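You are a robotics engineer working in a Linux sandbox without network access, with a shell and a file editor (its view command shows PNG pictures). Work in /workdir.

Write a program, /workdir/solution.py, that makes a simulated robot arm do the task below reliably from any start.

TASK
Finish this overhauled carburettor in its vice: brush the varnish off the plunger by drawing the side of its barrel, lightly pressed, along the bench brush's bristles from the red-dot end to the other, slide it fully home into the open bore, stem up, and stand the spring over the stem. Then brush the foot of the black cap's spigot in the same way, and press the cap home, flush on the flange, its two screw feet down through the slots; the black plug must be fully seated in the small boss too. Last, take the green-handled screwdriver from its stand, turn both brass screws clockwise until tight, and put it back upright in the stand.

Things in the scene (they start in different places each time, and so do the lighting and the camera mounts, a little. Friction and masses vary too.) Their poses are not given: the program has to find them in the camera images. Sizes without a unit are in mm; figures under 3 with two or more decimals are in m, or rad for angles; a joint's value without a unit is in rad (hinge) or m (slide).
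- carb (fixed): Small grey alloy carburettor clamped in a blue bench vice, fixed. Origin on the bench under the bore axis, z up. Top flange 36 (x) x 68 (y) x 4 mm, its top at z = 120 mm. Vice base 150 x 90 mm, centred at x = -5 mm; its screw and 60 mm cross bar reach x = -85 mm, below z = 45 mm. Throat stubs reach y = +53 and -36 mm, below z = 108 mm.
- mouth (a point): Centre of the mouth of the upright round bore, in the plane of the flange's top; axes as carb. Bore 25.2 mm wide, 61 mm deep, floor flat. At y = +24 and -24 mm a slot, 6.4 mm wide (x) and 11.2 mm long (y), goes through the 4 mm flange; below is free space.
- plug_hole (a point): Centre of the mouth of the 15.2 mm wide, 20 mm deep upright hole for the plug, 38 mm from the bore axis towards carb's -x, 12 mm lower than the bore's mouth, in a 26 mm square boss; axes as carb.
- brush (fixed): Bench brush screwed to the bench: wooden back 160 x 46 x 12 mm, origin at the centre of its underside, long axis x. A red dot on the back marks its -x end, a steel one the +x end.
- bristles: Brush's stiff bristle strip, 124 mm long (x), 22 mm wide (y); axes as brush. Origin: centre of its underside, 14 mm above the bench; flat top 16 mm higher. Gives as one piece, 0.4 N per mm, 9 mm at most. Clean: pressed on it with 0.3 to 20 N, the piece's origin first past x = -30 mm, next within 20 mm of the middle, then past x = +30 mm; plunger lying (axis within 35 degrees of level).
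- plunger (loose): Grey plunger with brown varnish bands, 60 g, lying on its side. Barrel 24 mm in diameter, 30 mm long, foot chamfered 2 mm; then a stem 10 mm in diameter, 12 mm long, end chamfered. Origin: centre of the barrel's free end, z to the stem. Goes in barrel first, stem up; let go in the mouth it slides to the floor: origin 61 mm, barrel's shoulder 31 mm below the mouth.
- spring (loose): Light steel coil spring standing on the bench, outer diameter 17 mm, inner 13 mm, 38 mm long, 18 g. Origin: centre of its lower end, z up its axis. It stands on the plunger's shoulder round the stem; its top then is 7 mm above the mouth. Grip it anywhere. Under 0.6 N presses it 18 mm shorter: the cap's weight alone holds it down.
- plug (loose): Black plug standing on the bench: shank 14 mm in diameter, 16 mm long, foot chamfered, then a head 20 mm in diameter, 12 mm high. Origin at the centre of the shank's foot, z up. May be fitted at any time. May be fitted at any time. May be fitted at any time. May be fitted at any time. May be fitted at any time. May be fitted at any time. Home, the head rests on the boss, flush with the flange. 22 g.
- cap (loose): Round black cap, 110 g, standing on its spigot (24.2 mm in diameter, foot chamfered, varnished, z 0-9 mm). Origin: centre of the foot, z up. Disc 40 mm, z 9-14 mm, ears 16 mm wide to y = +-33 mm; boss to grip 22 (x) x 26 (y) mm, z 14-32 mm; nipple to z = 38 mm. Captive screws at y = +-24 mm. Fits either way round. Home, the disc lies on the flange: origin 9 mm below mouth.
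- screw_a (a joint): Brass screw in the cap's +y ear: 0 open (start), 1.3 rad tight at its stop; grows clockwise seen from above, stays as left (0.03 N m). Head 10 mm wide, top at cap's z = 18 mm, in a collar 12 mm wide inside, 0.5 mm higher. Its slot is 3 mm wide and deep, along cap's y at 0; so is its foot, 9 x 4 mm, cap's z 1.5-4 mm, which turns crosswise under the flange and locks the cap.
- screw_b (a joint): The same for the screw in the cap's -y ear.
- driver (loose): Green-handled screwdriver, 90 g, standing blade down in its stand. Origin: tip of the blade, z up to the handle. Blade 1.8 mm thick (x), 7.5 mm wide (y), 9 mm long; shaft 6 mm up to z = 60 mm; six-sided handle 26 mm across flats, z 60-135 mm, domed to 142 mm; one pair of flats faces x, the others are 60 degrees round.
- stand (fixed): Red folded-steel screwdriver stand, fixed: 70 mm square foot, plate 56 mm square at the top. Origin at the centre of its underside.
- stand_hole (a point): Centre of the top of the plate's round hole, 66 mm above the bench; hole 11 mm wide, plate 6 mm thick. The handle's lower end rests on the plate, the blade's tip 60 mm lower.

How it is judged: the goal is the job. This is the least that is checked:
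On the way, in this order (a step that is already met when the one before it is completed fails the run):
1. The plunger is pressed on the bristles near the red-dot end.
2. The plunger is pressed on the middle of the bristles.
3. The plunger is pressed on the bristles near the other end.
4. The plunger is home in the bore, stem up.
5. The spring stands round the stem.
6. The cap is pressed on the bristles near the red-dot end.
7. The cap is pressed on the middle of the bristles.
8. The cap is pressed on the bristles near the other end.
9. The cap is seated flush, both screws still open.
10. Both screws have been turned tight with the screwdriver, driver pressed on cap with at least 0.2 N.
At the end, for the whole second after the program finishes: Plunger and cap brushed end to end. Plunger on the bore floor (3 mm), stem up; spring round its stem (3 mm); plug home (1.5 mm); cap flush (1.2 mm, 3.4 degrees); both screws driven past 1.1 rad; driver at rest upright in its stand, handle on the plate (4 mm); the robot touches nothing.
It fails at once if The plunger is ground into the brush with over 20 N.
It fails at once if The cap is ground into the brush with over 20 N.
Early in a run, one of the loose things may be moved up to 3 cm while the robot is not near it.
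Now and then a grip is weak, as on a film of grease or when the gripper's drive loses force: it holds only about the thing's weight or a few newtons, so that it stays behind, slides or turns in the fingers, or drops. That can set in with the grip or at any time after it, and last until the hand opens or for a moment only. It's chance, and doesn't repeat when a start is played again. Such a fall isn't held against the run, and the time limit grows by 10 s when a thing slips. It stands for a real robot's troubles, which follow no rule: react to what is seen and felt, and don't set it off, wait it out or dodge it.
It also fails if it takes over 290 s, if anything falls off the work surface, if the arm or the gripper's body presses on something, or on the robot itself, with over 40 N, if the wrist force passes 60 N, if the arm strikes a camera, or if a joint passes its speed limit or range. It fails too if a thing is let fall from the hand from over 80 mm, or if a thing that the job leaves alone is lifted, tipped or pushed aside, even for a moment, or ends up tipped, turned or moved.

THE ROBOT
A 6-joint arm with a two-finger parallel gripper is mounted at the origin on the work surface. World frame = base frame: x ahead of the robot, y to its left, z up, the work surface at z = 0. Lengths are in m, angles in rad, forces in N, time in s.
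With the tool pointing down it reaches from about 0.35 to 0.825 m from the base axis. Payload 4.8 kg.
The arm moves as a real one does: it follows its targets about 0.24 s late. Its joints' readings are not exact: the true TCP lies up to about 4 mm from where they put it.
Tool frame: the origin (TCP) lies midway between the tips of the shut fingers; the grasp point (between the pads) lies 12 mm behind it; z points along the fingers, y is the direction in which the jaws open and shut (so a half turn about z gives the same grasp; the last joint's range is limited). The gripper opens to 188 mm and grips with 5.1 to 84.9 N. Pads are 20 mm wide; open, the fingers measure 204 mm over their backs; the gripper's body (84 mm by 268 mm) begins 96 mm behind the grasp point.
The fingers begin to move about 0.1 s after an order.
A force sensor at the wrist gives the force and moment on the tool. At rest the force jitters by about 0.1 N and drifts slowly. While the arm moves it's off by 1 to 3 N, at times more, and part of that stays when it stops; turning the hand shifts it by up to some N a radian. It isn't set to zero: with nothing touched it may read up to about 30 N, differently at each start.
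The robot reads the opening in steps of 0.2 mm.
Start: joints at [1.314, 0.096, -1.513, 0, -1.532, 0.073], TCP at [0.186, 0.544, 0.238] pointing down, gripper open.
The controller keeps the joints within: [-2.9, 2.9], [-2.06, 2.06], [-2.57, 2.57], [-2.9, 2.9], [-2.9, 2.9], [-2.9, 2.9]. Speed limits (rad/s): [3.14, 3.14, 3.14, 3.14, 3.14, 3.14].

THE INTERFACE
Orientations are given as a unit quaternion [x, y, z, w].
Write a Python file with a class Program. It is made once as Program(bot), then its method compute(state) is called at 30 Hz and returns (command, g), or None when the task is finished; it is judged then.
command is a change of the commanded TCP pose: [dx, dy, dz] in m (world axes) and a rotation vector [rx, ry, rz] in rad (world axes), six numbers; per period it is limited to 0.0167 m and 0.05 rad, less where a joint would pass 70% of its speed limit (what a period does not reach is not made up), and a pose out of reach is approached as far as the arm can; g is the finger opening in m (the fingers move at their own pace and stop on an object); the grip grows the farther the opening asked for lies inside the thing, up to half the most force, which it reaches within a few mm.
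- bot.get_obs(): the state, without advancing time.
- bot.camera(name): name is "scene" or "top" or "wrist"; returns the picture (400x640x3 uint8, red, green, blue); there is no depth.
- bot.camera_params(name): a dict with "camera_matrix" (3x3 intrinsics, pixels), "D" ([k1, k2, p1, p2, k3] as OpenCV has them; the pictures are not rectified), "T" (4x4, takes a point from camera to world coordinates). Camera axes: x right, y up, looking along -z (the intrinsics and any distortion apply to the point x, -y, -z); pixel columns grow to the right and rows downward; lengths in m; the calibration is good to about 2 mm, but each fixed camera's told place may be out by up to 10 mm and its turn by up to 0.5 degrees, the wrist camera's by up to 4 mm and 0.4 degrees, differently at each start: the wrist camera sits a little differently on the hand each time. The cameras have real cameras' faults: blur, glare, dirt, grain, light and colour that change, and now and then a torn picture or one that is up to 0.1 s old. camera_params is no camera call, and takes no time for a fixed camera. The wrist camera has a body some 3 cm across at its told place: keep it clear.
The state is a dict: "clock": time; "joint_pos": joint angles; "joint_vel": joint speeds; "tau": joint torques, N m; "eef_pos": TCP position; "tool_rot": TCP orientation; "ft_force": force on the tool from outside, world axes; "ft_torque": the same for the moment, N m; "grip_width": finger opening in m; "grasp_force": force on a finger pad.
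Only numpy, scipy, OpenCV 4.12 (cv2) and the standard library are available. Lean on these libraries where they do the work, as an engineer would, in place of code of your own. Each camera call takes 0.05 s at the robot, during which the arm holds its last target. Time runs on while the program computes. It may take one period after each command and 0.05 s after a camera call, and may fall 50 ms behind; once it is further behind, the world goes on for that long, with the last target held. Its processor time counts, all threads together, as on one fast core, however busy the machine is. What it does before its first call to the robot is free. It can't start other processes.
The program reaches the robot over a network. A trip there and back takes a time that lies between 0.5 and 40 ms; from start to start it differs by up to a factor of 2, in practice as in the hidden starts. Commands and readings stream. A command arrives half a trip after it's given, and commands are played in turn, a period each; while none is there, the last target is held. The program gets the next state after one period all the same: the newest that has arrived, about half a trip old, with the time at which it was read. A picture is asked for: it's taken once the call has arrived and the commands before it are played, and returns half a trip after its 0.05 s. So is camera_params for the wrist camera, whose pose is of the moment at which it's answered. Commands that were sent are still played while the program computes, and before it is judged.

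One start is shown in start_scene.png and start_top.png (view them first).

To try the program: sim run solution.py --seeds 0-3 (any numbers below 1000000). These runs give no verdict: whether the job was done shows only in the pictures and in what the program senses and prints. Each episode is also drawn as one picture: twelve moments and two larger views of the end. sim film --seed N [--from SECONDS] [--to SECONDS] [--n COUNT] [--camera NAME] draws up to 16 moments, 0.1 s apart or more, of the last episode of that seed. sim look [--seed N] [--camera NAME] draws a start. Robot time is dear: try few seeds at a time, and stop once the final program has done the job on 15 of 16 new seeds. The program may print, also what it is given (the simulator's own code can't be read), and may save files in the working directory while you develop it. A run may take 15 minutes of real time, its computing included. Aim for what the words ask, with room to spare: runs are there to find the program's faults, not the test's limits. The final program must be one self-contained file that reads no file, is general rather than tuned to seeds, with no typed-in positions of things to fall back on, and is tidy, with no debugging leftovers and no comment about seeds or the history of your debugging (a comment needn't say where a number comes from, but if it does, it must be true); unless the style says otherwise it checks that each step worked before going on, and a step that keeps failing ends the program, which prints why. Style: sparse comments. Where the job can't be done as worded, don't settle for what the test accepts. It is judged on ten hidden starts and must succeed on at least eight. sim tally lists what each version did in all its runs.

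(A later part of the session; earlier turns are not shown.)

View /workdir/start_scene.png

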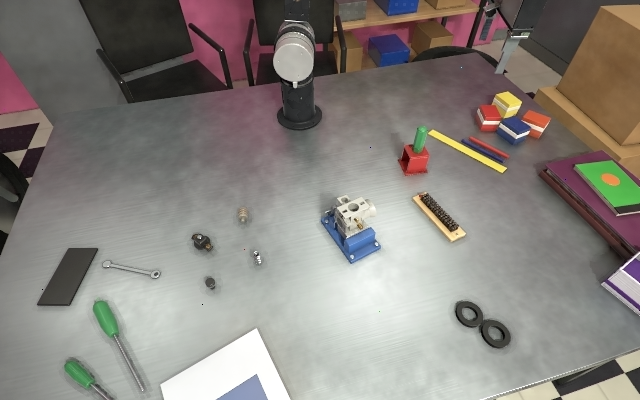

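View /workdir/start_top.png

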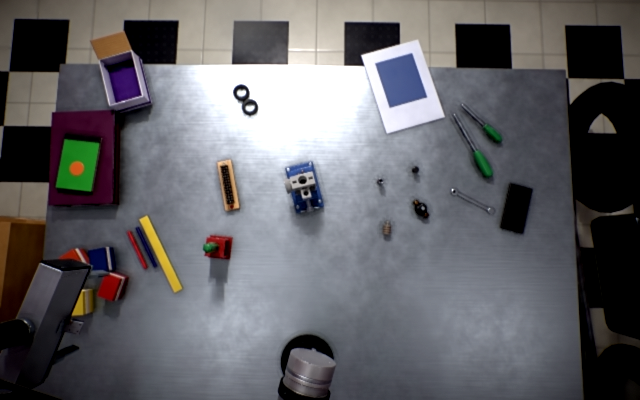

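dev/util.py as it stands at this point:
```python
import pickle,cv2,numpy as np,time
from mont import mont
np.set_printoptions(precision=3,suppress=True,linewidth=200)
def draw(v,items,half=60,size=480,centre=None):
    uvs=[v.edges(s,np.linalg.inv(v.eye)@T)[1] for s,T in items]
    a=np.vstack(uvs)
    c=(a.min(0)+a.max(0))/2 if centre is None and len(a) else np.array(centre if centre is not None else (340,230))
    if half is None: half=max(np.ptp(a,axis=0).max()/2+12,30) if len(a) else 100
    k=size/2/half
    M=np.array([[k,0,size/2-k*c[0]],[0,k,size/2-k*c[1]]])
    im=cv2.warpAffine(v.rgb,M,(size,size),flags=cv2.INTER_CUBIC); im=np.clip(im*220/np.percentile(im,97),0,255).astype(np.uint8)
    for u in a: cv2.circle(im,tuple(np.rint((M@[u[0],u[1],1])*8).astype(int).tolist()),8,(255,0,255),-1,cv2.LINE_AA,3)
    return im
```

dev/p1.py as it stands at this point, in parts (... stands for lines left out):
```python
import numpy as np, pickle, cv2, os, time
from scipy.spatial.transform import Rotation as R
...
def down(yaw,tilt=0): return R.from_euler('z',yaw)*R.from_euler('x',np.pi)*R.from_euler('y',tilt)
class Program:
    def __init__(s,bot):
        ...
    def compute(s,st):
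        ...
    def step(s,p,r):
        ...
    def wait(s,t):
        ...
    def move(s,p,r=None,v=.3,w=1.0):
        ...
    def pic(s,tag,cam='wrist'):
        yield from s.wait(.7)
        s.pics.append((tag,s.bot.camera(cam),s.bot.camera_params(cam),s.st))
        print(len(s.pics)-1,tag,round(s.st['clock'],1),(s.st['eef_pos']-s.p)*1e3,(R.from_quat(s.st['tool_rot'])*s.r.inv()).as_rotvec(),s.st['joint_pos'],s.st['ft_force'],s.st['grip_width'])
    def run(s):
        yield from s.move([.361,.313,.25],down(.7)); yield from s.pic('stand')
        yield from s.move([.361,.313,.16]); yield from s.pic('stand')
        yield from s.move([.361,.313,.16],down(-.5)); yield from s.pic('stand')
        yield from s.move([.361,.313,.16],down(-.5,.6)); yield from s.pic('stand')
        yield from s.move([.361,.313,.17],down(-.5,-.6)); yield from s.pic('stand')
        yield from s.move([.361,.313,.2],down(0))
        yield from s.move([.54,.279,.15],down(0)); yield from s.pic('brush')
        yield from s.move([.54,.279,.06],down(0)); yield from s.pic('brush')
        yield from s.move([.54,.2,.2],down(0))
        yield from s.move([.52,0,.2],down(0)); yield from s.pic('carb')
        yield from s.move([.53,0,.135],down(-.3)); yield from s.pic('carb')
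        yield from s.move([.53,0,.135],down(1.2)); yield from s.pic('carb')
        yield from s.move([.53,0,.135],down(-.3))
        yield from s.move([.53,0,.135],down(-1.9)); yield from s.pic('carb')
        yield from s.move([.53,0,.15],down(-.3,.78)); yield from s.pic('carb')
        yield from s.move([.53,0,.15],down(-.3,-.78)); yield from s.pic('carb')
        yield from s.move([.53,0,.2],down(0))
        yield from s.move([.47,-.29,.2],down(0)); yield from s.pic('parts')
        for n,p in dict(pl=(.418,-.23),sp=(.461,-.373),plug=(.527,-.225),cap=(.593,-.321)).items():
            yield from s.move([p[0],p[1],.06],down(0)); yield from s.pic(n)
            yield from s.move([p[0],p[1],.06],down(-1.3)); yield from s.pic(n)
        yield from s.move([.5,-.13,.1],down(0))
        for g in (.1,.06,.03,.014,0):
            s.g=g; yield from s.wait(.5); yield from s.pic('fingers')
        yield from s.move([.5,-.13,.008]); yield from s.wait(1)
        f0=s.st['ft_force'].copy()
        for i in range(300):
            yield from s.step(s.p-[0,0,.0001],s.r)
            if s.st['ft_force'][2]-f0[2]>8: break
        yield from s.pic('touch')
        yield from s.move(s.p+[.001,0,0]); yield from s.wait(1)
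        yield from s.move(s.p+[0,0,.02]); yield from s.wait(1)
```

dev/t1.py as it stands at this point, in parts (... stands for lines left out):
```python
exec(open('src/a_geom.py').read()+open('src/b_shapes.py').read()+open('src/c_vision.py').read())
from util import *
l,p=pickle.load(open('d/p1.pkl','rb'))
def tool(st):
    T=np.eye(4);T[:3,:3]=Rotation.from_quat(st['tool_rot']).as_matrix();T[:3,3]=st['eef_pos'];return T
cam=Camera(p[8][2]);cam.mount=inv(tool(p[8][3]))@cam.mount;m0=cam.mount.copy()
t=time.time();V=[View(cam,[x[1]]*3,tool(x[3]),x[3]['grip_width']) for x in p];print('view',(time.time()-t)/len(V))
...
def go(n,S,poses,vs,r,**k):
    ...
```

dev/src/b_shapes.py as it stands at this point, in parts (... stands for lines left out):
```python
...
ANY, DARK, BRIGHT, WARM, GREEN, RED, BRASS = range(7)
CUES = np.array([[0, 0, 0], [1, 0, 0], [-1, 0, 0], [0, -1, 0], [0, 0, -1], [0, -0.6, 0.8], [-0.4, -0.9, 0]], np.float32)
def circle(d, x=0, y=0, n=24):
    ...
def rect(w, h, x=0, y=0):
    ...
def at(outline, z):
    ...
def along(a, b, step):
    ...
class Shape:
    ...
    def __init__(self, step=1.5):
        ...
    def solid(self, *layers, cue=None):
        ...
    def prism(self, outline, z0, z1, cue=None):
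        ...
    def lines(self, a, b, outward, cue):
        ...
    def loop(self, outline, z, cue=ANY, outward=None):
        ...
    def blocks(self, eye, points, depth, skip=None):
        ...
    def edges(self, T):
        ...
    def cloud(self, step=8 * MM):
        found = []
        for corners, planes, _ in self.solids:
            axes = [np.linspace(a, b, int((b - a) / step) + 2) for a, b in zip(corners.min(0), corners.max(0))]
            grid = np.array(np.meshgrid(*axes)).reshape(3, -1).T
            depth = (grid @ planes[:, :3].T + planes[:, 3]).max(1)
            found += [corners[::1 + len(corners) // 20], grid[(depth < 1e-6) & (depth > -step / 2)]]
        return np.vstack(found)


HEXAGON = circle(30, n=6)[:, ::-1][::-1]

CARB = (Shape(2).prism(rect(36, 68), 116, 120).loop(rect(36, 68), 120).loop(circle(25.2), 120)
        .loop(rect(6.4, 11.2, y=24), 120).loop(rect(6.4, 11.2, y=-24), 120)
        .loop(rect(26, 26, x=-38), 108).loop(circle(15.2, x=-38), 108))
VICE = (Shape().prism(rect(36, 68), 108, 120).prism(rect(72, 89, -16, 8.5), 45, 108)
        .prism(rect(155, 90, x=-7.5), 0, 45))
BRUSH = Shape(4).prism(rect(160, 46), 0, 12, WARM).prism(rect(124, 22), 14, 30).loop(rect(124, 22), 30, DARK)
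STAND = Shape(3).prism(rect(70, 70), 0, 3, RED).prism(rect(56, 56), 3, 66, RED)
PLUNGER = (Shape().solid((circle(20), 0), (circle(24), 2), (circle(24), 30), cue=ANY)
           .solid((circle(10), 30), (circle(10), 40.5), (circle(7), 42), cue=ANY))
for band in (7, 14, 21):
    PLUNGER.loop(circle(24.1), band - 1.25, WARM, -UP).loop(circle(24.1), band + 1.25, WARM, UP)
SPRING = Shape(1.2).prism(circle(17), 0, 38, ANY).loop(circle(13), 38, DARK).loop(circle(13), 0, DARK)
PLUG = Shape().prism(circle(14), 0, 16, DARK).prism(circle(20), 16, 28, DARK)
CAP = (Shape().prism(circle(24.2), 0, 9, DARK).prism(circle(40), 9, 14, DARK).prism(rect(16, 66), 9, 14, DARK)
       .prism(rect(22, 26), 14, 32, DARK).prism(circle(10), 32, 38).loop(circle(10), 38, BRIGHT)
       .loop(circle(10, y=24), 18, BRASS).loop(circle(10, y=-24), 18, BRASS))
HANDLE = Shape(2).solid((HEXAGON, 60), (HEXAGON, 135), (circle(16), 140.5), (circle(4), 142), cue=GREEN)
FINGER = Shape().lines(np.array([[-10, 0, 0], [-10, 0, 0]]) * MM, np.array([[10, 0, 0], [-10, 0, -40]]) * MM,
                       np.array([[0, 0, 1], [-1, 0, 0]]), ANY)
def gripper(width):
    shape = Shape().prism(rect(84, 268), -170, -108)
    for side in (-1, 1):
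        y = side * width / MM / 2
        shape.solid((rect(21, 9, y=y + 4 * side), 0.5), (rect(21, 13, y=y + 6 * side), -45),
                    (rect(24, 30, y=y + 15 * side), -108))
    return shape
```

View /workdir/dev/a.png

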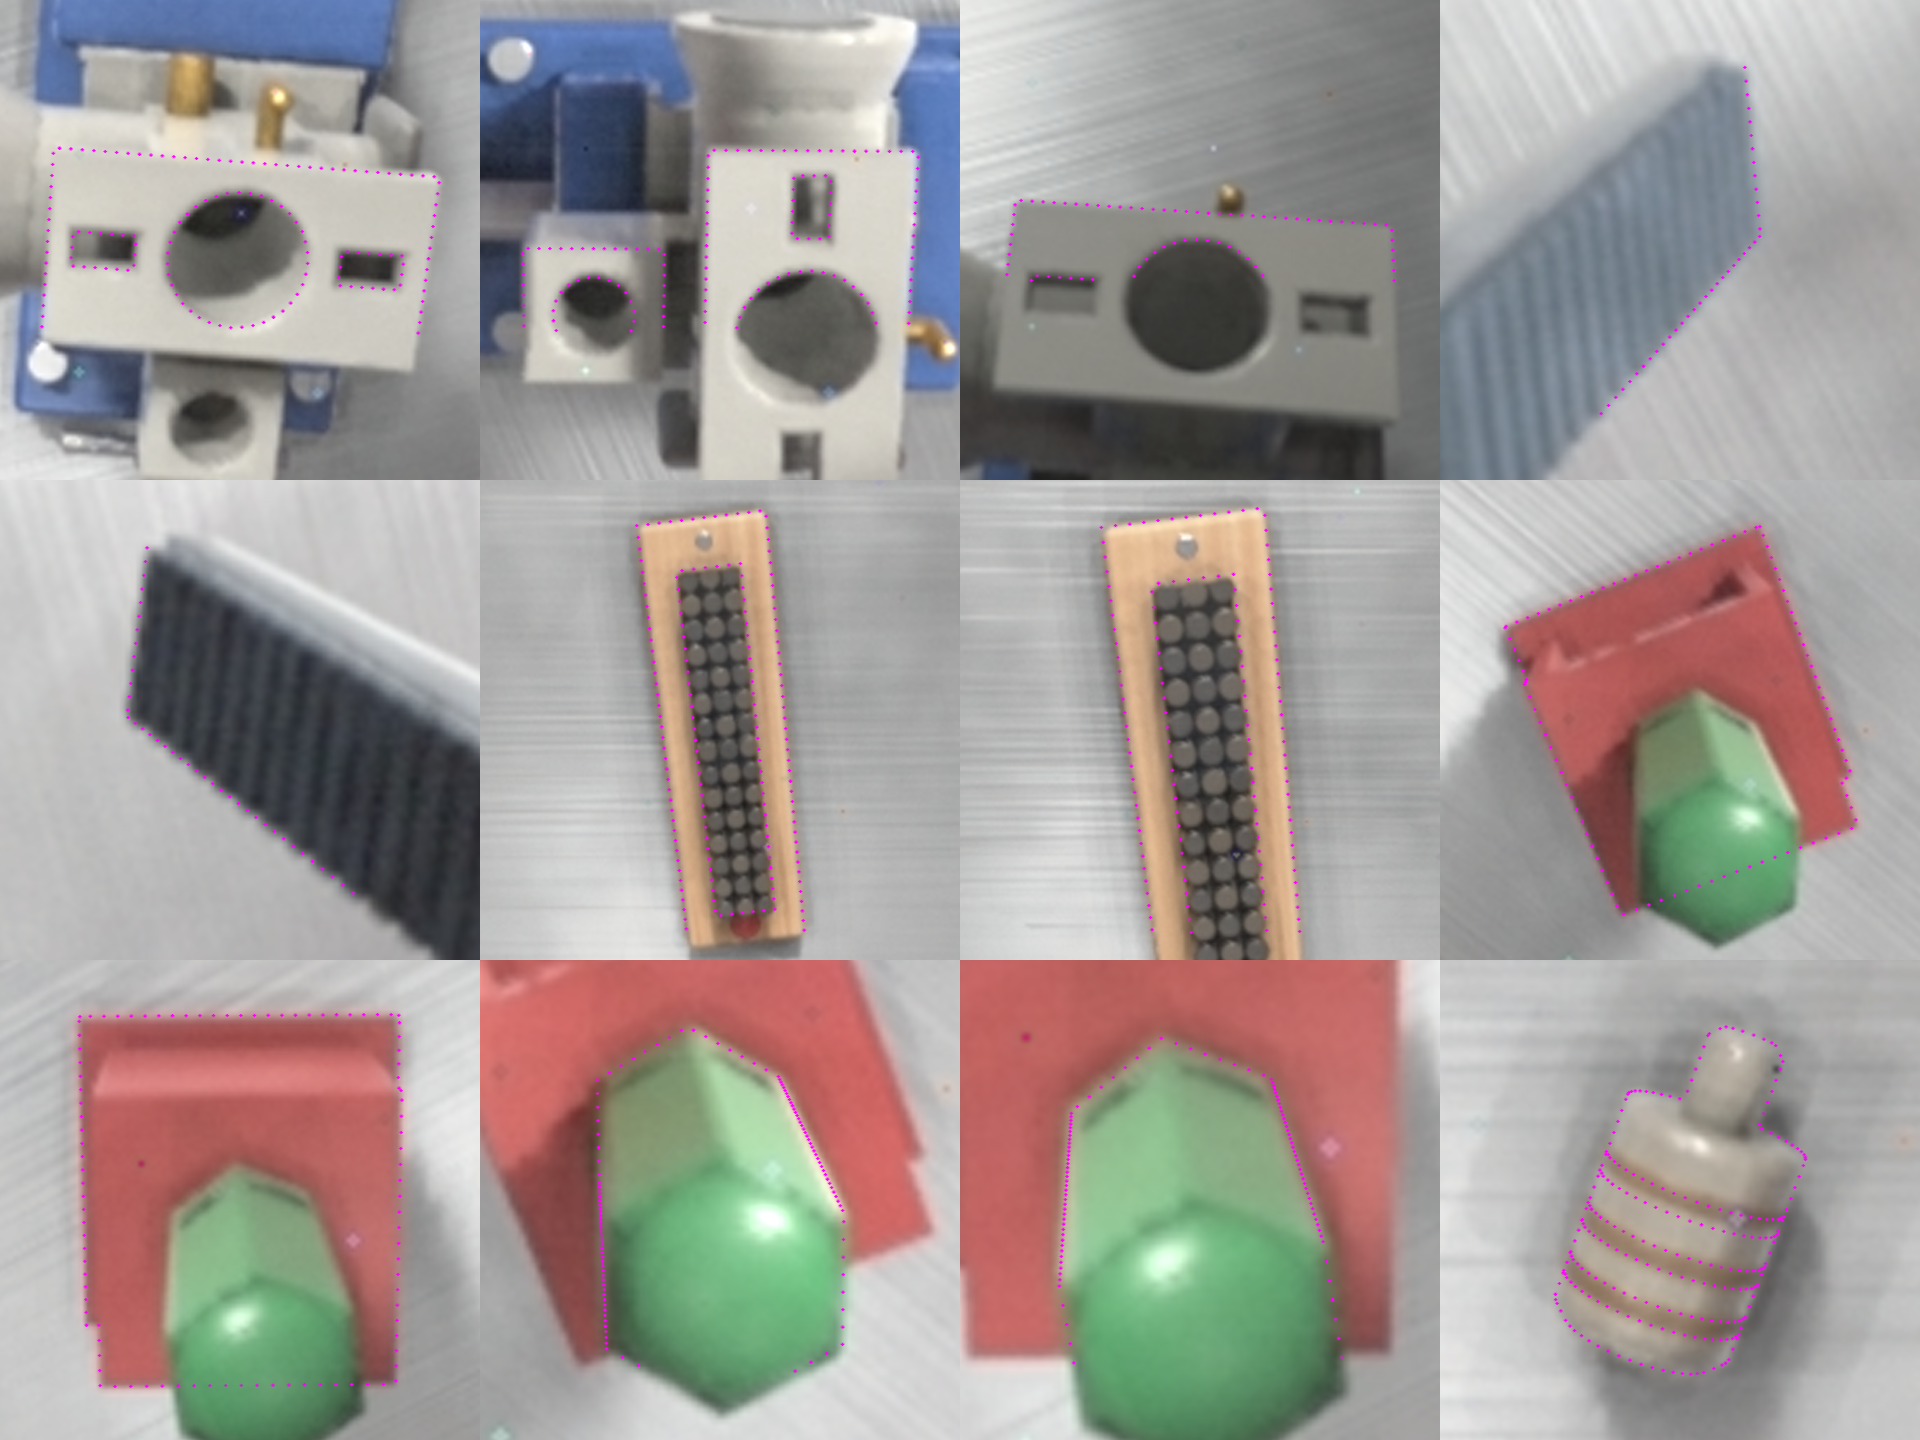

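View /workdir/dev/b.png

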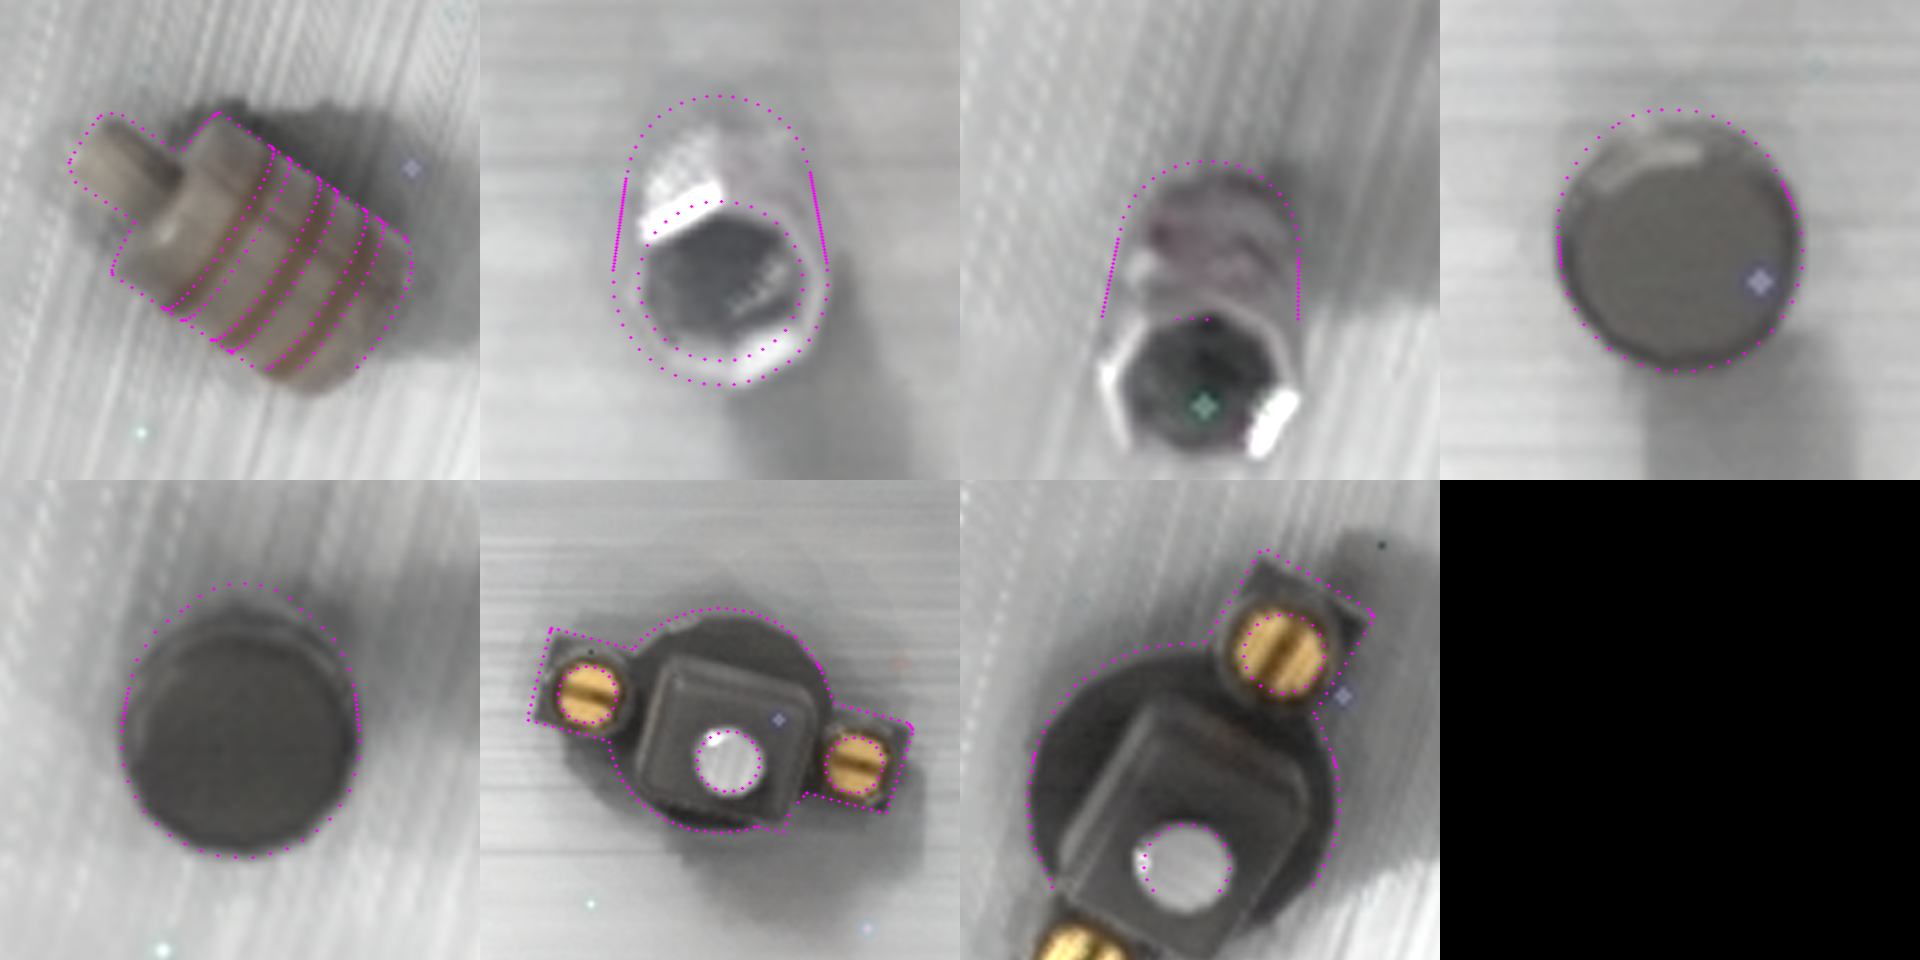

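```bash
cd /workdir/dev; sed -i 's/shape = Shape().prism(rect(84, 268), -170, -108)/shape = Shape().prism(rect(28, 268), -170, -108)/; s/for band in (7, 14, 21)/for band in (6.5, 14.5, 22.5)/; s/^HEXAGON = .*/HEXAGON = circle(30, n=6)[:, ::-1][::-1]/' src/b_shapes.py
python3 - <<'E'
s=open('p1.py').read()
s=s[:s.index('    def run(s)')].replace('p1.pkl','p2.pkl')+'''    def sync(s):
        yield from s.wait(1); s.p=s.st['eef_pos'].copy(); s.r=R.from_quat(s.st['tool_rot'])
    def run(s):
        s.g=.06
        yield from s.move([.3676,.3177,.2],down(.1918+np.pi/2)); yield from s.sync()
        yield from s.move([.3676,.3177,.17],down(.1918+np.pi/2)); yield from s.pic('stand')
        yield from s.move([.3676,.3177,.075]); yield from s.pic('stand')
        s.g=.015; yield from s.wait(.5); yield from s.pic('grip')
        yield from s.move([.3676,.3177,.16],v=.1); yield from s.pic('grip')
        yield from s.move([.3676,.22,.2]); yield from s.pic('grip')
        yield from s.move([.543,-.008,.205],down(1.19)); yield from s.pic('grip')
        yield from s.move([.543,-.008,.24]);
        yield from s.move([.3676,.3177,.17],down(.1918+np.pi/2)); yield from s.wait(.5)
        yield from s.move([.3676,.3177,.0755],v=.05); yield from s.wait(.5)
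        s.g=.06; yield from s.wait(.5)
        yield from s.move([.3676,.3177,.19]); s.g=.188; yield from s.pic('stand')
        yield from s.move([.3676,.3177,.17],down(-.498+np.pi/2,.5)); yield from s.pic('side')
        yield from s.move([.3676,.3177,.22],down(0))
        c=np.array([.543,-.008,.14])
        yield from s.move(c+[0,0,.05],down(0))
        for d in ([0,0,.02],[0,.02,0],[0,-.02,0],[.02,0,0],[-.02,0,0],[0,0,-.012],[0,.002,0],[0,-.002,0]):
            yield from s.move(c+d); yield from s.wait(.3); yield from s.move(c,v=.1); yield from s.pic('bl')
        for y in (1,2,2.8,1,0,-1,-2,-2.7,-1,0):
            yield from s.move(c,down(y)) ; yield from s.pic('yaw')
'''
open('p2.py','w').write(s)
E
cd ..; sim run dev/p2.py --seeds 0; cd dev; cat > t2.py <<'E'
exec(open('src/a_geom.py').read()+open('src/b_shapes.py').read()+open('src/c_vision.py').read())
from util import *
l,p=pickle.load(open('d/p2.pkl','rb'))
def tool(st):
    T=np.eye(4);T[:3,:3]=Rotation.from_quat(st['tool_rot']).as_matrix();T[:3,3]=st['eef_pos'];return T
cam=Camera(p[8][2]);cam.mount=inv(tool(p[8][3]))@cam.mount;m0=cam.mount.copy()
V=[View(cam,[x[1]]*3,tool(x[3]),x[3]['grip_width']) for x in p]
s,carb=locate(CARB,[pose((.54,0,0),-.38)],[V[8]],.04)
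carb=calibrate(V[16:],carb);print(carb[:3,3]*1e3,yaw_of(carb),(cam.mount-m0)[:3,3]*1e3,cv2.Rodrigues((inv(m0)@cam.mount)[:3,:3])[0].T*1e3)
for i in range(8,len(V)):
    s,T=refine(CARB,carb,[V[i]],(.005,.005,0,0,0,.1));print(i,round(V[i].score(CARB,carb),2),round(s,2),(T-carb)[:3,3]*1e3,round((yaw_of(T)-yaw_of(carb))*1e3,1))
def z(i,u,v,h=50): return cv2.resize(p[i][1][v-h:v+h,u-h:u+h],(480,480),interpolation=2)
mont([z(i,345,250,80) for i in range(6)]+[z(6,335,200,80),z(7,330,120,110)],4)
print([x[3]['grasp_force'] for x in p[:7]])
E
python3 t2.py
```

View /workdir/dev/a.png

```text
seed 0: ran (63.65 s, 0.1 s of it while the program computed)
  peaks (forces smoothed over 0.04 s; joint_speed as a share of its limit): {'wrist_N': 4.19, 'joint_speed': 0.36}
  printed:
    0 stand 3.5 [ 0.1627 -0.1225  0.0788] [-0.0003 -0.0002  0.0002] [ 0.7989 -0.1175 -1.8536 -0.0003 -1.4056 -0.9639] [  7.2791  16.343  -27.3291] 0.059924000000000005
    1 stand 4.7 [ 0.2023 -0.0131  0.2444] [-0.0001 -0.0002 -0.0001] [ 0.7989 -0.0506 -1.9739 -0.0002 -1.2182 -0.9635] [  7.3254  16.3232 -27.0722] 0.059924000000000005
    2 grip 6.0 [-0.0236  0.0453 -0.136 ] [ 0.0001  0.0004 -0.0005] [ 0.7989 -0.0503 -1.9743  0.0003 -1.2178 -0.9633] [  7.2648  15.9409 -26.7618] 0.025742
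    3 grip 8.0 [ 0.0739 -0.1644 -0.2385] [-0.0005  0.0001 -0.0004] [ 0.7989 -0.1125 -1.8685 -0.0003 -1.386  -0.9633] [  7.8669  16.4663 -28.2212] 0.025742
    4 grip 9.3 [ 0.0612 -0.1376 -0.1926] [-0.0012  0.0002 -0.0002] [ 0.6376 -0.2837 -1.9399 -0.0008 -1.4862 -1.1248] [  7.6998  16.1446 -27.9246] 0.025742
    5 grip 11.5 [ 0.0371  0.5056 -0.2153] [ 0.0006 -0.      0.0004] [ 0.063   0.0199 -1.6556  0.0006 -1.466  -1.1275] [  7.9329  16.2534 -28.6694] 0.025742
    6 stand 19.3 [-0.1763 -0.1046 -0.8079] [-0.0004  0.0009 -0.0005] [ 0.7989 -0.1247 -1.8241  0.0004 -1.4432 -0.9633] [  7.3668  16.1624 -27.3899] 0.185258
    7 side 21.3 [-0.0638 -0.1658 -0.1714] [-0.0005  0.001  -0.0001] [ 0.6441 -0.5672 -2.2564  0.2384 -1.0054 -0.5107] [  8.3151  16.4904 -26.7694] 0.188001
    8 bl 26.5 [ 0.0886  0.0073 -0.0332] [ 0.0005  0.0001 -0.0002] [ 0.0621  0.0481 -1.7493  0.0005 -1.3443  0.0622] [  9.4263  15.1564 -27.07  ] 0.188001
    9 bl 28.2 [-0.0006 -1.0368 -0.1818] [ 0.0005  0.0003 -0.0025] [ 0.0602  0.0482 -1.7495  0.0005 -1.3441  0.0626] [  9.2081  15.3537 -27.3289] 0.188001
    10 bl 29.9 [-0.1423  0.809  -1.1138] [-0.0003  0.002   0.002 ] [ 0.0641  0.0499 -1.7495 -0.0001 -1.3441  0.0621] [  9.371   15.1179 -27.2505] 0.188001
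    11 bl 31.5 [-0.388  -0.5581 -0.1483] [ 0.0004  0.0017 -0.0011] [ 0.0611  0.0485 -1.7491  0.0005 -1.3457  0.0622] [  9.7584  15.1327 -26.977 ] 0.188001
    12 bl 33.2 [ 0.2136  0.4125 -0.2077] [ 0.0006 -0.0006  0.0004] [ 0.0629  0.0479 -1.7498  0.0005 -1.3433  0.0624] [  9.3889  15.1336 -26.8591] 0.188001
    13 bl 34.9 [-0.0547 -0.0169 -0.4652] [ 0.0005  0.0006 -0.0004] [ 0.0621  0.0485 -1.7497  0.0006 -1.3439  0.0624] [  9.4722  15.3733 -26.8579] 0.188001
    14 bl 36.5 [ 0.042   0.3653 -0.1441] [-0.0001  0.0002  0.0007] [ 0.0632  0.0481 -1.7495 -0.0001 -1.3441  0.0625] [  9.9556  15.0669 -27.095 ] 0.188001
    15 bl 38.2 [ 0.298  -0.3228  0.1408] [-0.0001 -0.0003 -0.0004] [ 0.0619  0.0482 -1.749  -0.0001 -1.3441  0.0623] [  9.568   14.8788 -26.7956] 0.188001
    16 yaw 40.5 [ 0.2971 -0.1443  0.1338] [-0.     -0.0003 -0.0006] [ 0.0622  0.0481 -1.749  -0.0001 -1.3441 -0.9371] [  8.8035  16.539  -27.2254] 0.188001
    17 yaw 42.7 [0.308  0.2987 0.1455] [-0.     -0.0004 -0.0001] [ 0.063   0.0481 -1.749  -0.0001 -1.3441 -1.9368] [  7.1898  16.032  -27.0997] 0.188001
    18 yaw 44.7 [-0.1468  0.2725 -0.3467] [-0.0001  0.0006 -0.0002] [ 0.063   0.0482 -1.7499 -0.0001 -1.3441 -2.7367] [  6.59    15.2428 -27.0031] 0.188001
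    19 yaw 48.1 [-0.1334 -0.1591 -0.3203] [-0.0001  0.0005 -0.0006] [ 0.0623  0.0481 -1.7499 -0.0001 -1.3441 -0.9372] [  8.7206  15.8075 -26.9543] 0.188001
    20 yaw 50.4 [-0.1392 -0.1975 -0.3184] [-0.0001  0.0005  0.0002] [ 0.0622  0.0481 -1.7499 -0.0001 -1.3441  0.062 ] [  9.6295  15.1236 -26.7827] 0.188001
    21 yaw 52.6 [-0.1265 -0.2092 -0.3265] [-0.0001  0.0005  0.0003] [ 0.0622  0.0482 -1.7499 -0.0001 -1.3441  1.0619] [  8.8498  13.6911 -27.5927] 0.188001
    22 yaw 54.9 [ 0.08   -0.1899  0.0732] [-0.     -0.0006  0.0001] [ 0.0622  0.0474 -1.7499 -0.0001 -1.3438  2.0621] [  7.6747  13.7908 -26.9501] 0.188001
    23 yaw 56.7 [ 0.1531 -0.1816  0.0881] [-0.     -0.0008  0.    ] [ 0.0622  0.0474 -1.7499 -0.0001 -1.3436  2.7622] [  6.8967  14.2342 -27.022 ] 0.188001
    24 yaw 60.0 [0.1216 0.0593 0.03  ] [ 0.0006 -0.0007  0.    ] [ 0.0622  0.0474 -1.7499  0.0006 -1.3436  1.062 ] [  9.0502  13.8259 -27.1067] 0.188001
    25 yaw 62.2 [0.1334 0.0302 0.0441] [ 0.0006 -0.0007 -0.0007] [ 0.0622  0.0474 -1.7499  0.0005 -1.3435  0.0627] [  9.6024  15.5763 -27.1296] 0.188001
seed 0 drawn, picture: /workdir/pics/film_20_0.png
1 run
[542.882  -8.539   2.864] -0.3880568303581402 [1.774 0.196 1.159] [[ 3.871 -2.272  7.013]]
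8 0.66 0.66 [-0.013  0.092  0.   ] 1.8
9 0.66 0.67 [-0.027  0.08   0.   ] 2.4
10 0.66 0.66 [-0.039  0.11   0.   ] 1.6
11 0.67 0.67 [-0.02   0.029  0.   ] 1.4
12 0.66 0.66 [-0.002  0.144  0.   ] 2.3
13 0.66 0.66 [-0.003  0.104  0.   ] 2.1
14 0.66 0.66 [-0.018  0.161  0.   ] 2.5
15 0.66 0.66 [-0.019  0.081  0.   ] 2.3
16 0.76 0.76 [-0.021  0.063  0.   ] 0.8
17 0.81 0.81 [ 0.031 -0.065  0.   ] 0.5
18 0.78 0.78 [-0.01  -0.052  0.   ] 0.1
19 0.76 0.76 [-0.033  0.047  0.   ] -0.2
20 0.66 0.66 [0.006 0.103 0.   ] 2.8
21 0.7 0.7 [ 0.059 -0.03   0.   ] -0.5
22 0.72 0.74 [ 0.093 -0.196  0.   ] -5.9
23 0.8 0.8 [0.008 0.018 0.   ] 0.3
24 0.71 0.7 [ 0.014 -0.022  0.   ] -1.6
25 0.66 0.66 [-0.027  0.098  0.   ] 1.8
[0.0, 0.0, 42.44495795108378, 42.44419578462839, 42.44435425847769, 42.44446867145598, 0.0]
```

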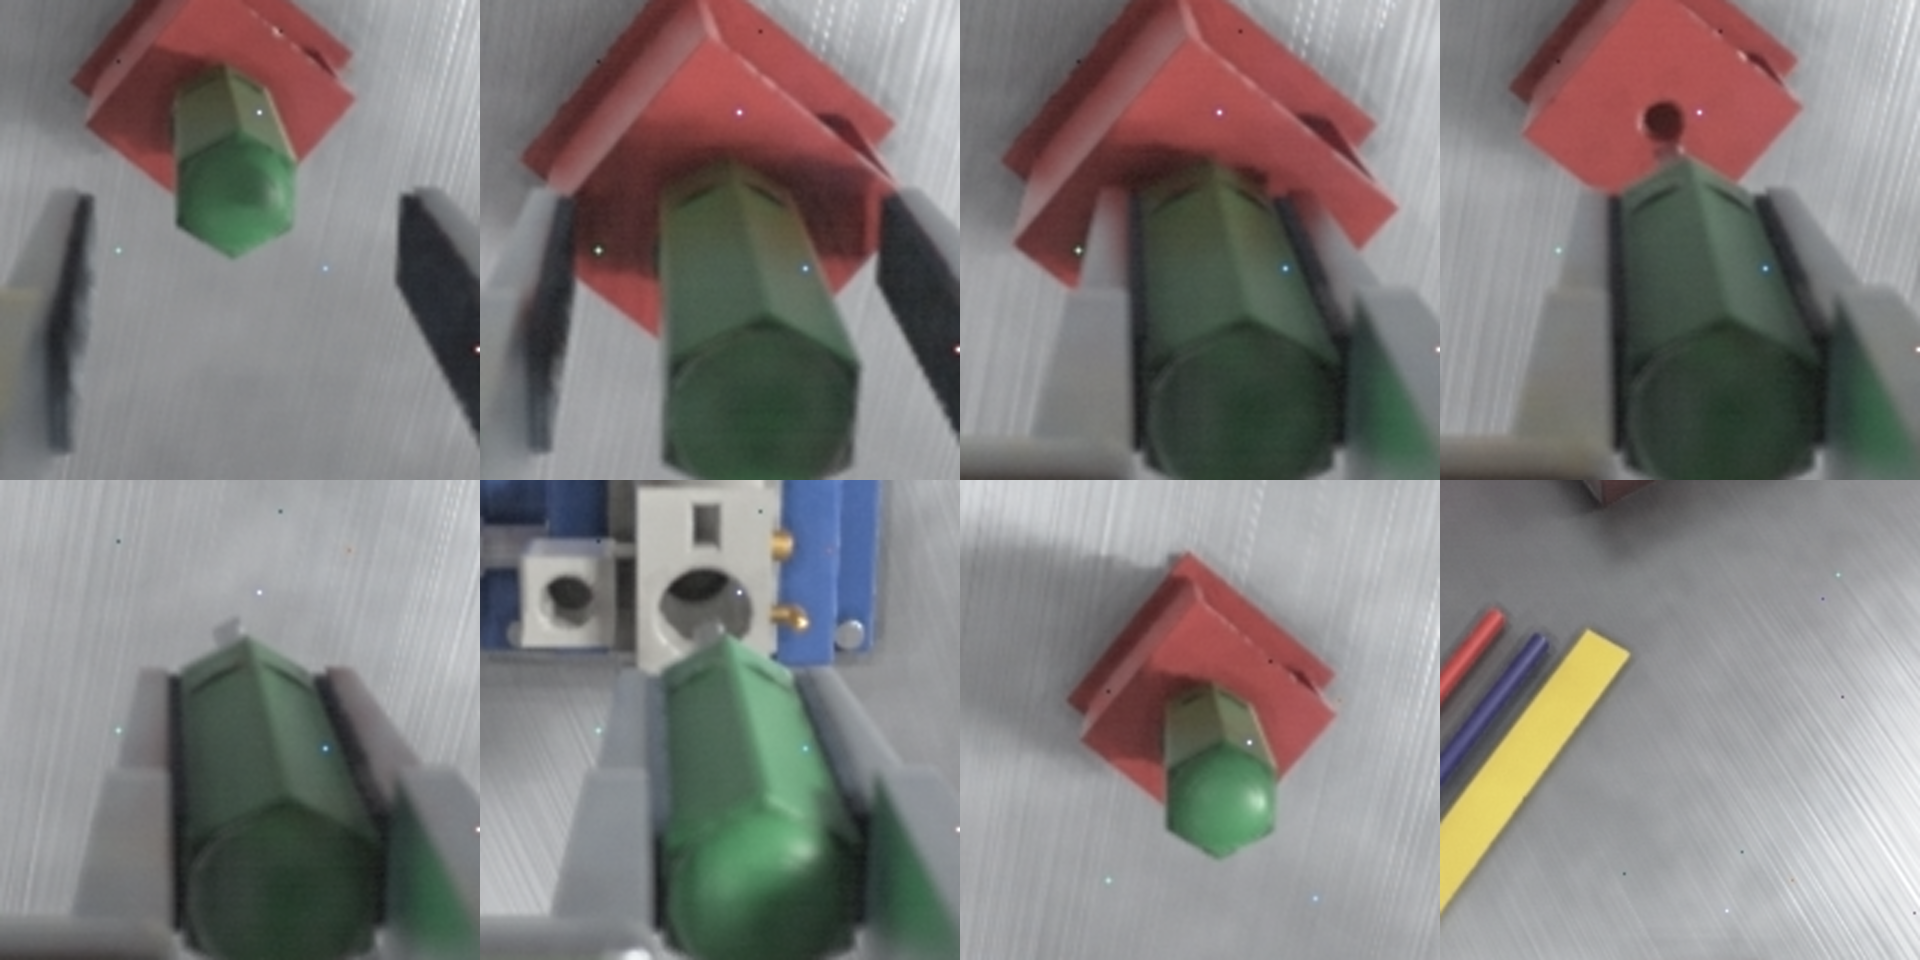

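```bash
cd /workdir/dev; python3 -c "
import pickle,numpy as np
np.set_printoptions(precision=2,suppress=True,linewidth=200)
l,p=pickle.load(open('d/p2.pkl','rb'))
c0=np.array([.543,-.008,.14])
for k,(st,c,q,g) in enumerate(l):
    if (26.5<st['clock']<31.6 or 35<st['clock']<40) and k%3==0: print(round(st['clock'],2),(c-c0)*1e3,(st['eef_pos']-c0)*1e3,st['ft_force'],st['tau'])
for k,(st,c,q,g) in enumerate(l):
    if (4.7<st['clock']<5.6) and k%2==0: print(round(st['clock'],2),st['grip_width']*1e3,st['grasp_force'])
"
```

```text
26.51 [0. 0. 0.] [ 0.09  0.01 -0.  ] [  9.37  14.96 -27.19] [ -4.2  -10.17  13.79  -0.58   0.75  -0.1 ]
26.67 [0.   2.52 0.  ] [ 0.06  0.02 -0.11] [  9.38  14.97 -27.28] [ -4.   -10.17  13.79  -0.65   0.76  -0.09]
26.77 [ 0.   11.66  0.  ] [ 0.04 -0.   -0.16] [  9.4   14.73 -27.39] [  4.41 -10.26  13.76  -0.71   0.75   0.16]
26.87 [ 0.   19.31  0.  ] [ 0.04  2.27 -0.18] [  8.29  14.81 -27.32] [  5.03 -10.34  13.82  -0.71   0.75   0.14]
26.97 [ 0. 20.  0.] [ 0.06  8.36 -0.18] [  8.95  15.1  -26.82] [ 4.   -9.98 13.97 -0.75  0.76  0.14]
27.07 [ 0. 20.  0.] [ 0.03 14.13 -0.2 ] [ 10.05  15.21 -27.34] [ 3.94 -9.66 14.15 -0.81  0.76  0.14]
27.17 [ 0. 20.  0.] [-0.03 18.61 -0.19] [  9.23  15.12 -27.02] [ 3.95 -9.39 14.32 -0.85  0.77  0.16]
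27.27 [ 0.   17.48  0.  ] [-0.11 21.77 -0.19] [  9.77  15.4  -27.17] [ 3.94 -9.12 14.48 -0.9   0.77  0.14]
27.37 [0.   8.34 0.  ] [-0.11 21.18 -0.19] [  9.53  14.7  -27.48] [-4.16 -9.16 14.49 -0.97  0.78 -0.05]
27.47 [0.   0.69 0.  ] [-0.05 19.33 -0.19] [  9.12  17.91 -26.62] [-7.21 -9.37 14.39 -1.03  0.75 -0.14]
27.57 [0. 0. 0.] [ 0.05 12.36 -0.2 ] [  9.43  15.45 -27.05] [-4.17 -9.28 14.42 -1.08  0.76 -0.14]
27.67 [0. 0. 0.] [ 0.07  6.12 -0.19] [  9.01  15.11 -27.4 ] [-3.95 -9.21 14.47 -1.13  0.78 -0.14]
27.77 [0. 0. 0.] [ 0.03  1.23 -0.18] [  9.46  15.29 -26.85] [-3.95 -9.15 14.51 -1.15  0.78 -0.14]
27.87 [0. 0. 0.] [-0.03 -2.26 -0.17] [  9.17  12.07 -26.84] [-2.08 -9.12 14.56 -1.18  0.78 -0.14]
27.97 [0. 0. 0.] [ 0.   -1.16 -0.16] [  9.12  15.08 -27.24] [-1.96 -9.07 14.61 -1.22  0.78 -0.15]
28.07 [0. 0. 0.] [-0.   -1.1  -0.18] [  9.4   14.82 -27.11] [-0.33 -9.01 14.65 -1.27  0.77 -0.15]
28.17 [0. 0. 0.] [-0.01 -1.08 -0.18] [  9.49  15.25 -26.87] [ 1.13 -8.97 14.69 -1.31  0.78 -0.14]
28.33 [ 0.   -2.52  0.  ] [-0.01 -1.08 -0.19] [  9.45  15.27 -27.17] [ 3.19 -8.87 14.75 -1.39  0.77 -0.14]
28.43 [  0.   -11.66   0.  ] [-0.02 -1.08 -0.19] [  9.18  15.18 -27.18] [-3.89 -8.45 14.98 -1.42  0.78 -0.15]
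28.53 [  0.   -19.31   0.  ] [ 0.03 -1.57 -0.28] [  9.81  15.11 -26.72] [-4.64 -9.76 15.79 -1.47  0.77 -0.14]
28.63 [  0. -20.   0.] [-0.21 -6.3  -0.74] [  9.53  15.19 -27.02] [ -4.   -10.05  17.18  -1.56   0.75  -0.15]
28.73 [  0. -20.   0.] [ -0.57 -14.55  -1.03] [  9.06  15.31 -27.33] [ -3.92 -10.35  18.49  -1.59   0.74  -0.14]
28.83 [  0. -20.   0.] [ -0.8  -19.43  -1.12] [  9.34  15.76 -27.57] [ -4.05 -10.43  19.76  -1.32   0.73  -0.15]
28.93 [  0.   -17.48   0.  ] [ -0.84 -20.19  -1.12] [  9.44  15.02 -27.2 ] [ -3.95 -10.27  21.    -1.26   0.72  -0.16]
29.03 [ 0.   -8.34  0.  ] [ -0.83 -20.31  -1.12] [  9.38  15.32 -27.02] [  3.73 -11.2   21.84  -1.2    0.72   0.07]
29.13 [ 0.   -0.69  0.  ] [ -0.74 -18.43  -1.11] [  9.92  14.42 -26.82] [  5.18 -13.47  21.95  -1.12   0.72   0.13]
29.23 [0. 0. 0.] [ -0.46 -12.17  -1.12] [  9.48  14.38 -27.76] [  4.09 -15.98  21.87  -1.04   0.73   0.15]
29.33 [0. 0. 0.] [-0.27 -6.17 -1.11] [  9.63  15.37 -26.32] [  3.94 -18.24  21.84  -0.99   0.72   0.15]
29.43 [0. 0. 0.] [-0.16 -1.46 -1.1 ] [  9.4   15.09 -26.52] [  3.95 -20.47  21.87  -0.94   0.73   0.15]
29.53 [0. 0. 0.] [-0.12  1.93 -1.12] [  9.15  18.11 -27.86] [  2.2  -22.69  21.89  -0.89   0.73   0.16]
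29.63 [0. 0. 0.] [-0.13  0.95 -1.1 ] [  9.22  15.06 -27.76] [  1.91 -24.93  21.93  -0.85   0.73   0.14]
29.73 [0. 0. 0.] [-0.15  0.87 -1.13] [  9.55  15.37 -27.16] [  0.28 -27.19  21.97  -0.79   0.72   0.14]
29.83 [0. 0. 0.] [-0.15  0.86 -1.13] [  9.29  15.42 -27.45] [ -1.15 -29.45  22.01  -0.72   0.72   0.13]
30.0 [2.52 0.   0.  ] [-0.13  0.84 -1.1 ] [  9.38  15.3  -27.47] [ -3.41 -32.8   22.26  -0.63   0.73   0.14]
30.1 [11.66  0.    0.  ] [-0.1   0.87 -0.99] [  8.94  15.1  -27.83] [ -5.25 -16.31  26.81  -0.58   0.67   0.12]
30.2 [19.31  0.    0.  ] [1.26 0.7  1.87] [  4.95  14.84 -25.24] [-4.5  -7.07 24.61 -0.51  0.99  0.03]
30.3 [20.  0.  0.] [8.81 0.38 1.72] [ 10.17  15.05 -27.21] [ -4.14 -10.99  24.84  -0.46   0.73  -0.16]
30.4 [20.  0.  0.] [16.45  0.21  0.99] [ 10.06  15.06 -27.2 ] [ -4.09 -12.14  25.08  -0.4    0.56  -0.15]
30.5 [20.  0.  0.] [19.45  0.02  0.48] [  9.83  15.22 -27.13] [ -4.15 -12.32  25.03  -0.34  -0.46  -0.15]
30.6 [17.48  0.    0.  ] [20.58 -0.12  0.17] [  9.77  14.85 -26.78] [ -4.17 -12.05  25.01  -0.27  -0.84  -0.14]
30.7 [8.34 0.   0.  ] [20.09 -0.17  0.07] [  9.03  15.37 -26.95] [ -3.91 -23.6   19.33  -0.21  -0.74  -0.13]
30.8 [0.69 0.   0.  ] [18.17 -0.32 -0.19] [ 10.08  15.26 -27.48] [ -2.52 -35.94  13.51  -0.15  -0.91  -0.06]
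30.9 [0. 0. 0.] [11.79 -0.69 -0.37] [  9.35  14.95 -27.06] [ -0.85 -33.34  13.94  -0.09  -0.84   0.11]
31.0 [0. 0. 0.] [ 6.15 -1.03 -0.17] [  9.06  15.12 -26.73] [  0.52 -31.95  14.02  -0.04  -0.74   0.15]
31.1 [0. 0. 0.] [ 2.65 -1.25 -0.08] [  9.05  15.08 -26.6 ] [  1.83 -31.97  13.99   0.02  -0.51   0.14]
31.2 [0. 0. 0.] [ 1.03 -1.33 -0.07] [  9.58  15.3  -26.96] [  3.2  -32.13  13.86   0.08  -0.25   0.14]
31.3 [0. 0. 0.] [ 0.23 -1.38 -0.09] [  9.56  15.39 -27.03] [  4.59 -32.24  13.81   0.13   0.03   0.14]
31.4 [0. 0. 0.] [-0.15 -1.34 -0.1 ] [  9.59  14.92 -27.09] [  4.49 -32.3   13.8    0.2    0.26   0.14]
31.5 [0. 0. 0.] [-0.36 -0.65 -0.15] [  9.56  15.26 -27.07] [  4.19 -32.33  13.79  -0.09   0.55   0.16]
35.1 [0.   1.17 0.  ] [ 0.01 -0.03 -0.23] [  9.72  15.23 -26.84] [ -2.73 -32.33  25.19  -1.85  -0.82  -0.14]
35.2 [0.   1.93 0.  ] [ 0.01 -0.02 -0.21] [  9.43  15.3  -27.05] [ -0.31 -32.34  25.18  -1.91  -0.81   0.04]
35.3 [0. 2. 0.] [ 0.01 -0.02 -0.2 ] [  9.27  15.22 -26.96] [  2.54 -32.34  25.18  -1.97  -0.81   0.14]
35.4 [0. 2. 0.] [ 0.02 -0.03 -0.16] [  9.5   15.07 -27.18] [  4.87 -32.33  25.18  -2.02  -0.82   0.13]
35.5 [0. 2. 0.] [ 0.01  0.28 -0.19] [  9.5   14.96 -26.75] [  4.21 -32.35  25.16  -2.06  -0.81   0.14]
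35.6 [0.   1.75 0.  ] [ 0.03  0.87 -0.17] [  9.33  14.99 -26.93] [  4.18 -32.34  25.16  -2.1   -0.81   0.14]
35.7 [0.   0.83 0.  ] [ 0.02  1.29 -0.18] [  9.3   14.99 -27.06] [  4.12 -32.31  25.15  -2.15  -0.81   0.14]
35.8 [0.   0.07 0.  ] [ 0.04  1.21 -0.17] [  9.5   15.02 -27.16] [  3.15 -32.24  25.19  -1.93  -0.81  -0.02]
35.9 [0. 0. 0.] [ 0.05  1.13 -0.15] [  9.16  14.99 -26.75] [  1.15 -32.15  25.23  -1.89  -0.82  -0.14]
36.0 [0. 0. 0.] [ 0.05  1.12 -0.14] [  9.24  15.04 -26.62] [ -0.33 -32.06  25.28  -1.85  -0.83  -0.14]
36.1 [0. 0. 0.] [ 0.06  1.11 -0.13] [  9.31  14.99 -26.68] [ -1.75 -31.97  25.31  -1.82  -0.82  -0.14]
36.2 [0. 0. 0.] [ 0.06  1.12 -0.13] [  9.4   14.81 -26.66] [ -3.21 -31.88  25.36  -1.76  -0.83  -0.15]
36.3 [0. 0. 0.] [ 0.05  1.11 -0.15] [  9.4   15.19 -26.86] [ -4.74 -31.8   25.4   -1.7   -0.82  -0.14]
36.4 [0. 0. 0.] [ 0.05  0.95 -0.14] [  9.54  15.39 -27.1 ] [ -4.27 -31.71  25.44  -1.67  -0.81  -0.14]
36.5 [0. 0. 0.] [ 0.04  0.5  -0.14] [  9.53  15.24 -26.92] [ -4.2  -31.62  25.48  -1.6   -0.83  -0.16]
36.67 [ 0.   -0.25  0.  ] [ 0.04  0.02 -0.14] [  9.29  15.21 -27.15] [ -4.2  -31.48  25.55  -1.52  -0.83  -0.19]
36.77 [ 0.   -1.17  0.  ] [ 0.03 -0.2  -0.15] [  9.22  15.09 -27.04] [ -4.26 -31.37  25.59  -1.47  -0.85  -0.14]
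36.87 [ 0.   -1.93  0.  ] [ 0.03 -0.62 -0.15] [  9.15  15.1  -26.94] [ -4.26 -31.18  25.68  -1.43  -0.84  -0.13]
36.97 [ 0. -2.  0.] [ 0.02 -1.25 -0.14] [  9.45  15.28 -26.99] [ -4.16 -30.98  25.78  -1.37  -0.83  -0.14]
37.07 [ 0. -2.  0.] [ 0.02 -1.74 -0.13] [  9.67  15.11 -27.02] [ -4.16 -30.77  25.9   -1.32  -0.84  -0.16]
37.17 [ 0. -2.  0.] [ 0.02 -2.   -0.12] [  9.47  15.16 -26.94] [ -4.18 -30.57  25.99  -1.26  -0.84  -0.15]
37.27 [ 0.   -1.75  0.  ] [-0.   -2.13 -0.14] [  9.62  15.04 -26.88] [ -4.18 -30.37  26.1   -1.22  -0.84  -0.15]
37.37 [ 0.   -0.83  0.  ] [ 0.01 -2.13 -0.13] [  9.4   15.17 -26.81] [ -3.54 -30.22  26.18  -1.16  -0.85  -0.12]
37.47 [ 0.   -0.07  0.  ] [ 0.   -2.12 -0.14] [  9.5   15.41 -27.14] [ -1.23 -30.13  25.43  -1.11  -0.85   0.03]
37.57 [0. 0. 0.] [ 0.3  -2.12  0.16] [  9.72  14.9  -27.19] [  1.5  -30.05  24.94  -1.05  -0.83   0.15]
37.67 [0. 0. 0.] [ 0.28 -2.11  0.17] [  9.53  15.   -26.94] [  3.72 -29.97  24.8   -1.    -0.85   0.15]
37.77 [0. 0. 0.] [ 0.27 -2.11  0.16] [  9.15  14.49 -27.13] [  4.51 -29.89  24.48  -0.97  -0.85   0.13]
37.87 [0. 0. 0.] [ 0.27 -1.55  0.14] [  9.1   15.05 -27.04] [  4.22 -29.8   24.15  -0.9   -0.86   0.14]
37.97 [0. 0. 0.] [ 0.29 -1.03  0.13] [  9.29  15.08 -27.18] [  4.17 -29.71  23.82  -0.86  -0.85   0.15]
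38.07 [0. 0. 0.] [ 0.3  -0.64  0.15] [  9.26  15.41 -27.13] [  4.18 -29.63  23.48  -0.8   -0.86   0.14]
38.17 [0. 0. 0.] [ 0.31 -0.37  0.15] [  9.49  14.99 -27.04] [  4.19 -29.54  23.17  -0.75  -0.85   0.15]
38.33 [0. 0. 0.] [ 0.29 -0.19  0.14] [  9.93  14.99 -27.4 ] [  4.21 -29.41  22.62  -0.66  -0.86   0.14]
38.43 [0. 0. 0.] [ 0.31 -0.15  0.15] [  9.71  14.71 -26.83] [  4.21 -29.32  22.3   -0.62  -0.86  -0.15]
38.53 [0. 0. 0.] [ 0.31 -0.14  0.14] [  9.53  15.26 -26.74] [  4.21 -29.22  21.96  -0.57  -0.86  -0.15]
38.63 [0. 0. 0.] [ 0.31 -0.16  0.15] [  9.    15.52 -27.5 ] [  4.17 -29.12  21.71  -0.53  -0.86  -0.15]
38.73 [0. 0. 0.] [ 0.3  -0.14  0.14] [  9.6   15.81 -27.09] [  4.19 -29.09  21.74  -0.54  -0.88  -0.16]
38.83 [0. 0. 0.] [ 0.31 -0.14  0.17] [  9.07  15.79 -26.73] [  4.21 -29.05  21.75  -0.55  -0.88  -0.15]
38.93 [0. 0. 0.] [ 0.31 -0.15  0.17] [  9.65  15.71 -27.21] [  4.24 -29.01  21.78  -0.56  -0.88  -0.16]
39.03 [0. 0. 0.] [ 0.31 -0.16  0.14] [  9.69  15.25 -27.7 ] [  4.26 -28.96  21.79  -0.56  -0.88  -0.16]
39.13 [0. 0. 0.] [ 0.3  -0.14  0.14] [  8.89  15.82 -27.57] [  4.29 -28.93  21.8   -0.58  -0.89  -0.16]
39.23 [0. 0. 0.] [ 0.3  -0.13  0.14] [  8.44  16.64 -27.49] [  4.34 -28.92  21.8   -0.59  -0.89  -0.16]
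39.33 [0. 0. 0.] [ 0.29 -0.15  0.13] [  8.66  16.89 -26.56] [  4.37 -28.9   21.81  -0.6   -0.89  -0.16]
39.43 [0. 0. 0.] [ 0.29 -0.15  0.14] [  8.67  15.73 -26.61] [  4.39 -28.9   21.81  -0.62  -0.89  -0.15]
39.53 [0. 0. 0.] [ 0.3  -0.14  0.14] [  8.79  16.28 -27.33] [  4.42 -28.9   21.8   -0.62  -0.9   -0.13]
39.63 [0. 0. 0.] [ 0.3  -0.15  0.15] [  9.62  16.44 -26.65] [  4.44 -28.9   21.8   -0.63  -0.88  -0.15]
39.73 [0. 0. 0.] [ 0.31 -0.16  0.14] [  8.97  15.78 -26.64] [  4.47 -28.9   21.79  -0.64  -0.89  -0.14]
39.83 [0. 0. 0.] [ 0.31 -0.14  0.14] [  8.97  16.28 -27.19] [  4.47 -28.91  21.79  -0.65  -0.88  -0.13]
39.93 [0. 0. 0.] [ 0.31 -0.14  0.15] [  8.89  16.3  -26.69] [  4.52 -28.8   21.61  -0.65  -0.89  -0.14]
4.8 59.92400000000001 0.0
4.87 59.92400000000001 0.0
4.93 53.383 0.0
5.0 39.457 0.0
5.07 25.742 42.57879336364567
5.13 25.742 42.44486337527633
5.2 25.742 42.4451467115432
5.27 25.742 42.44544731453061
5.33 25.742 42.44492174126208
5.4 25.742 42.444699537009
5.47 25.742 42.444832026958466
5.53 25.742 42.445309991016984
```

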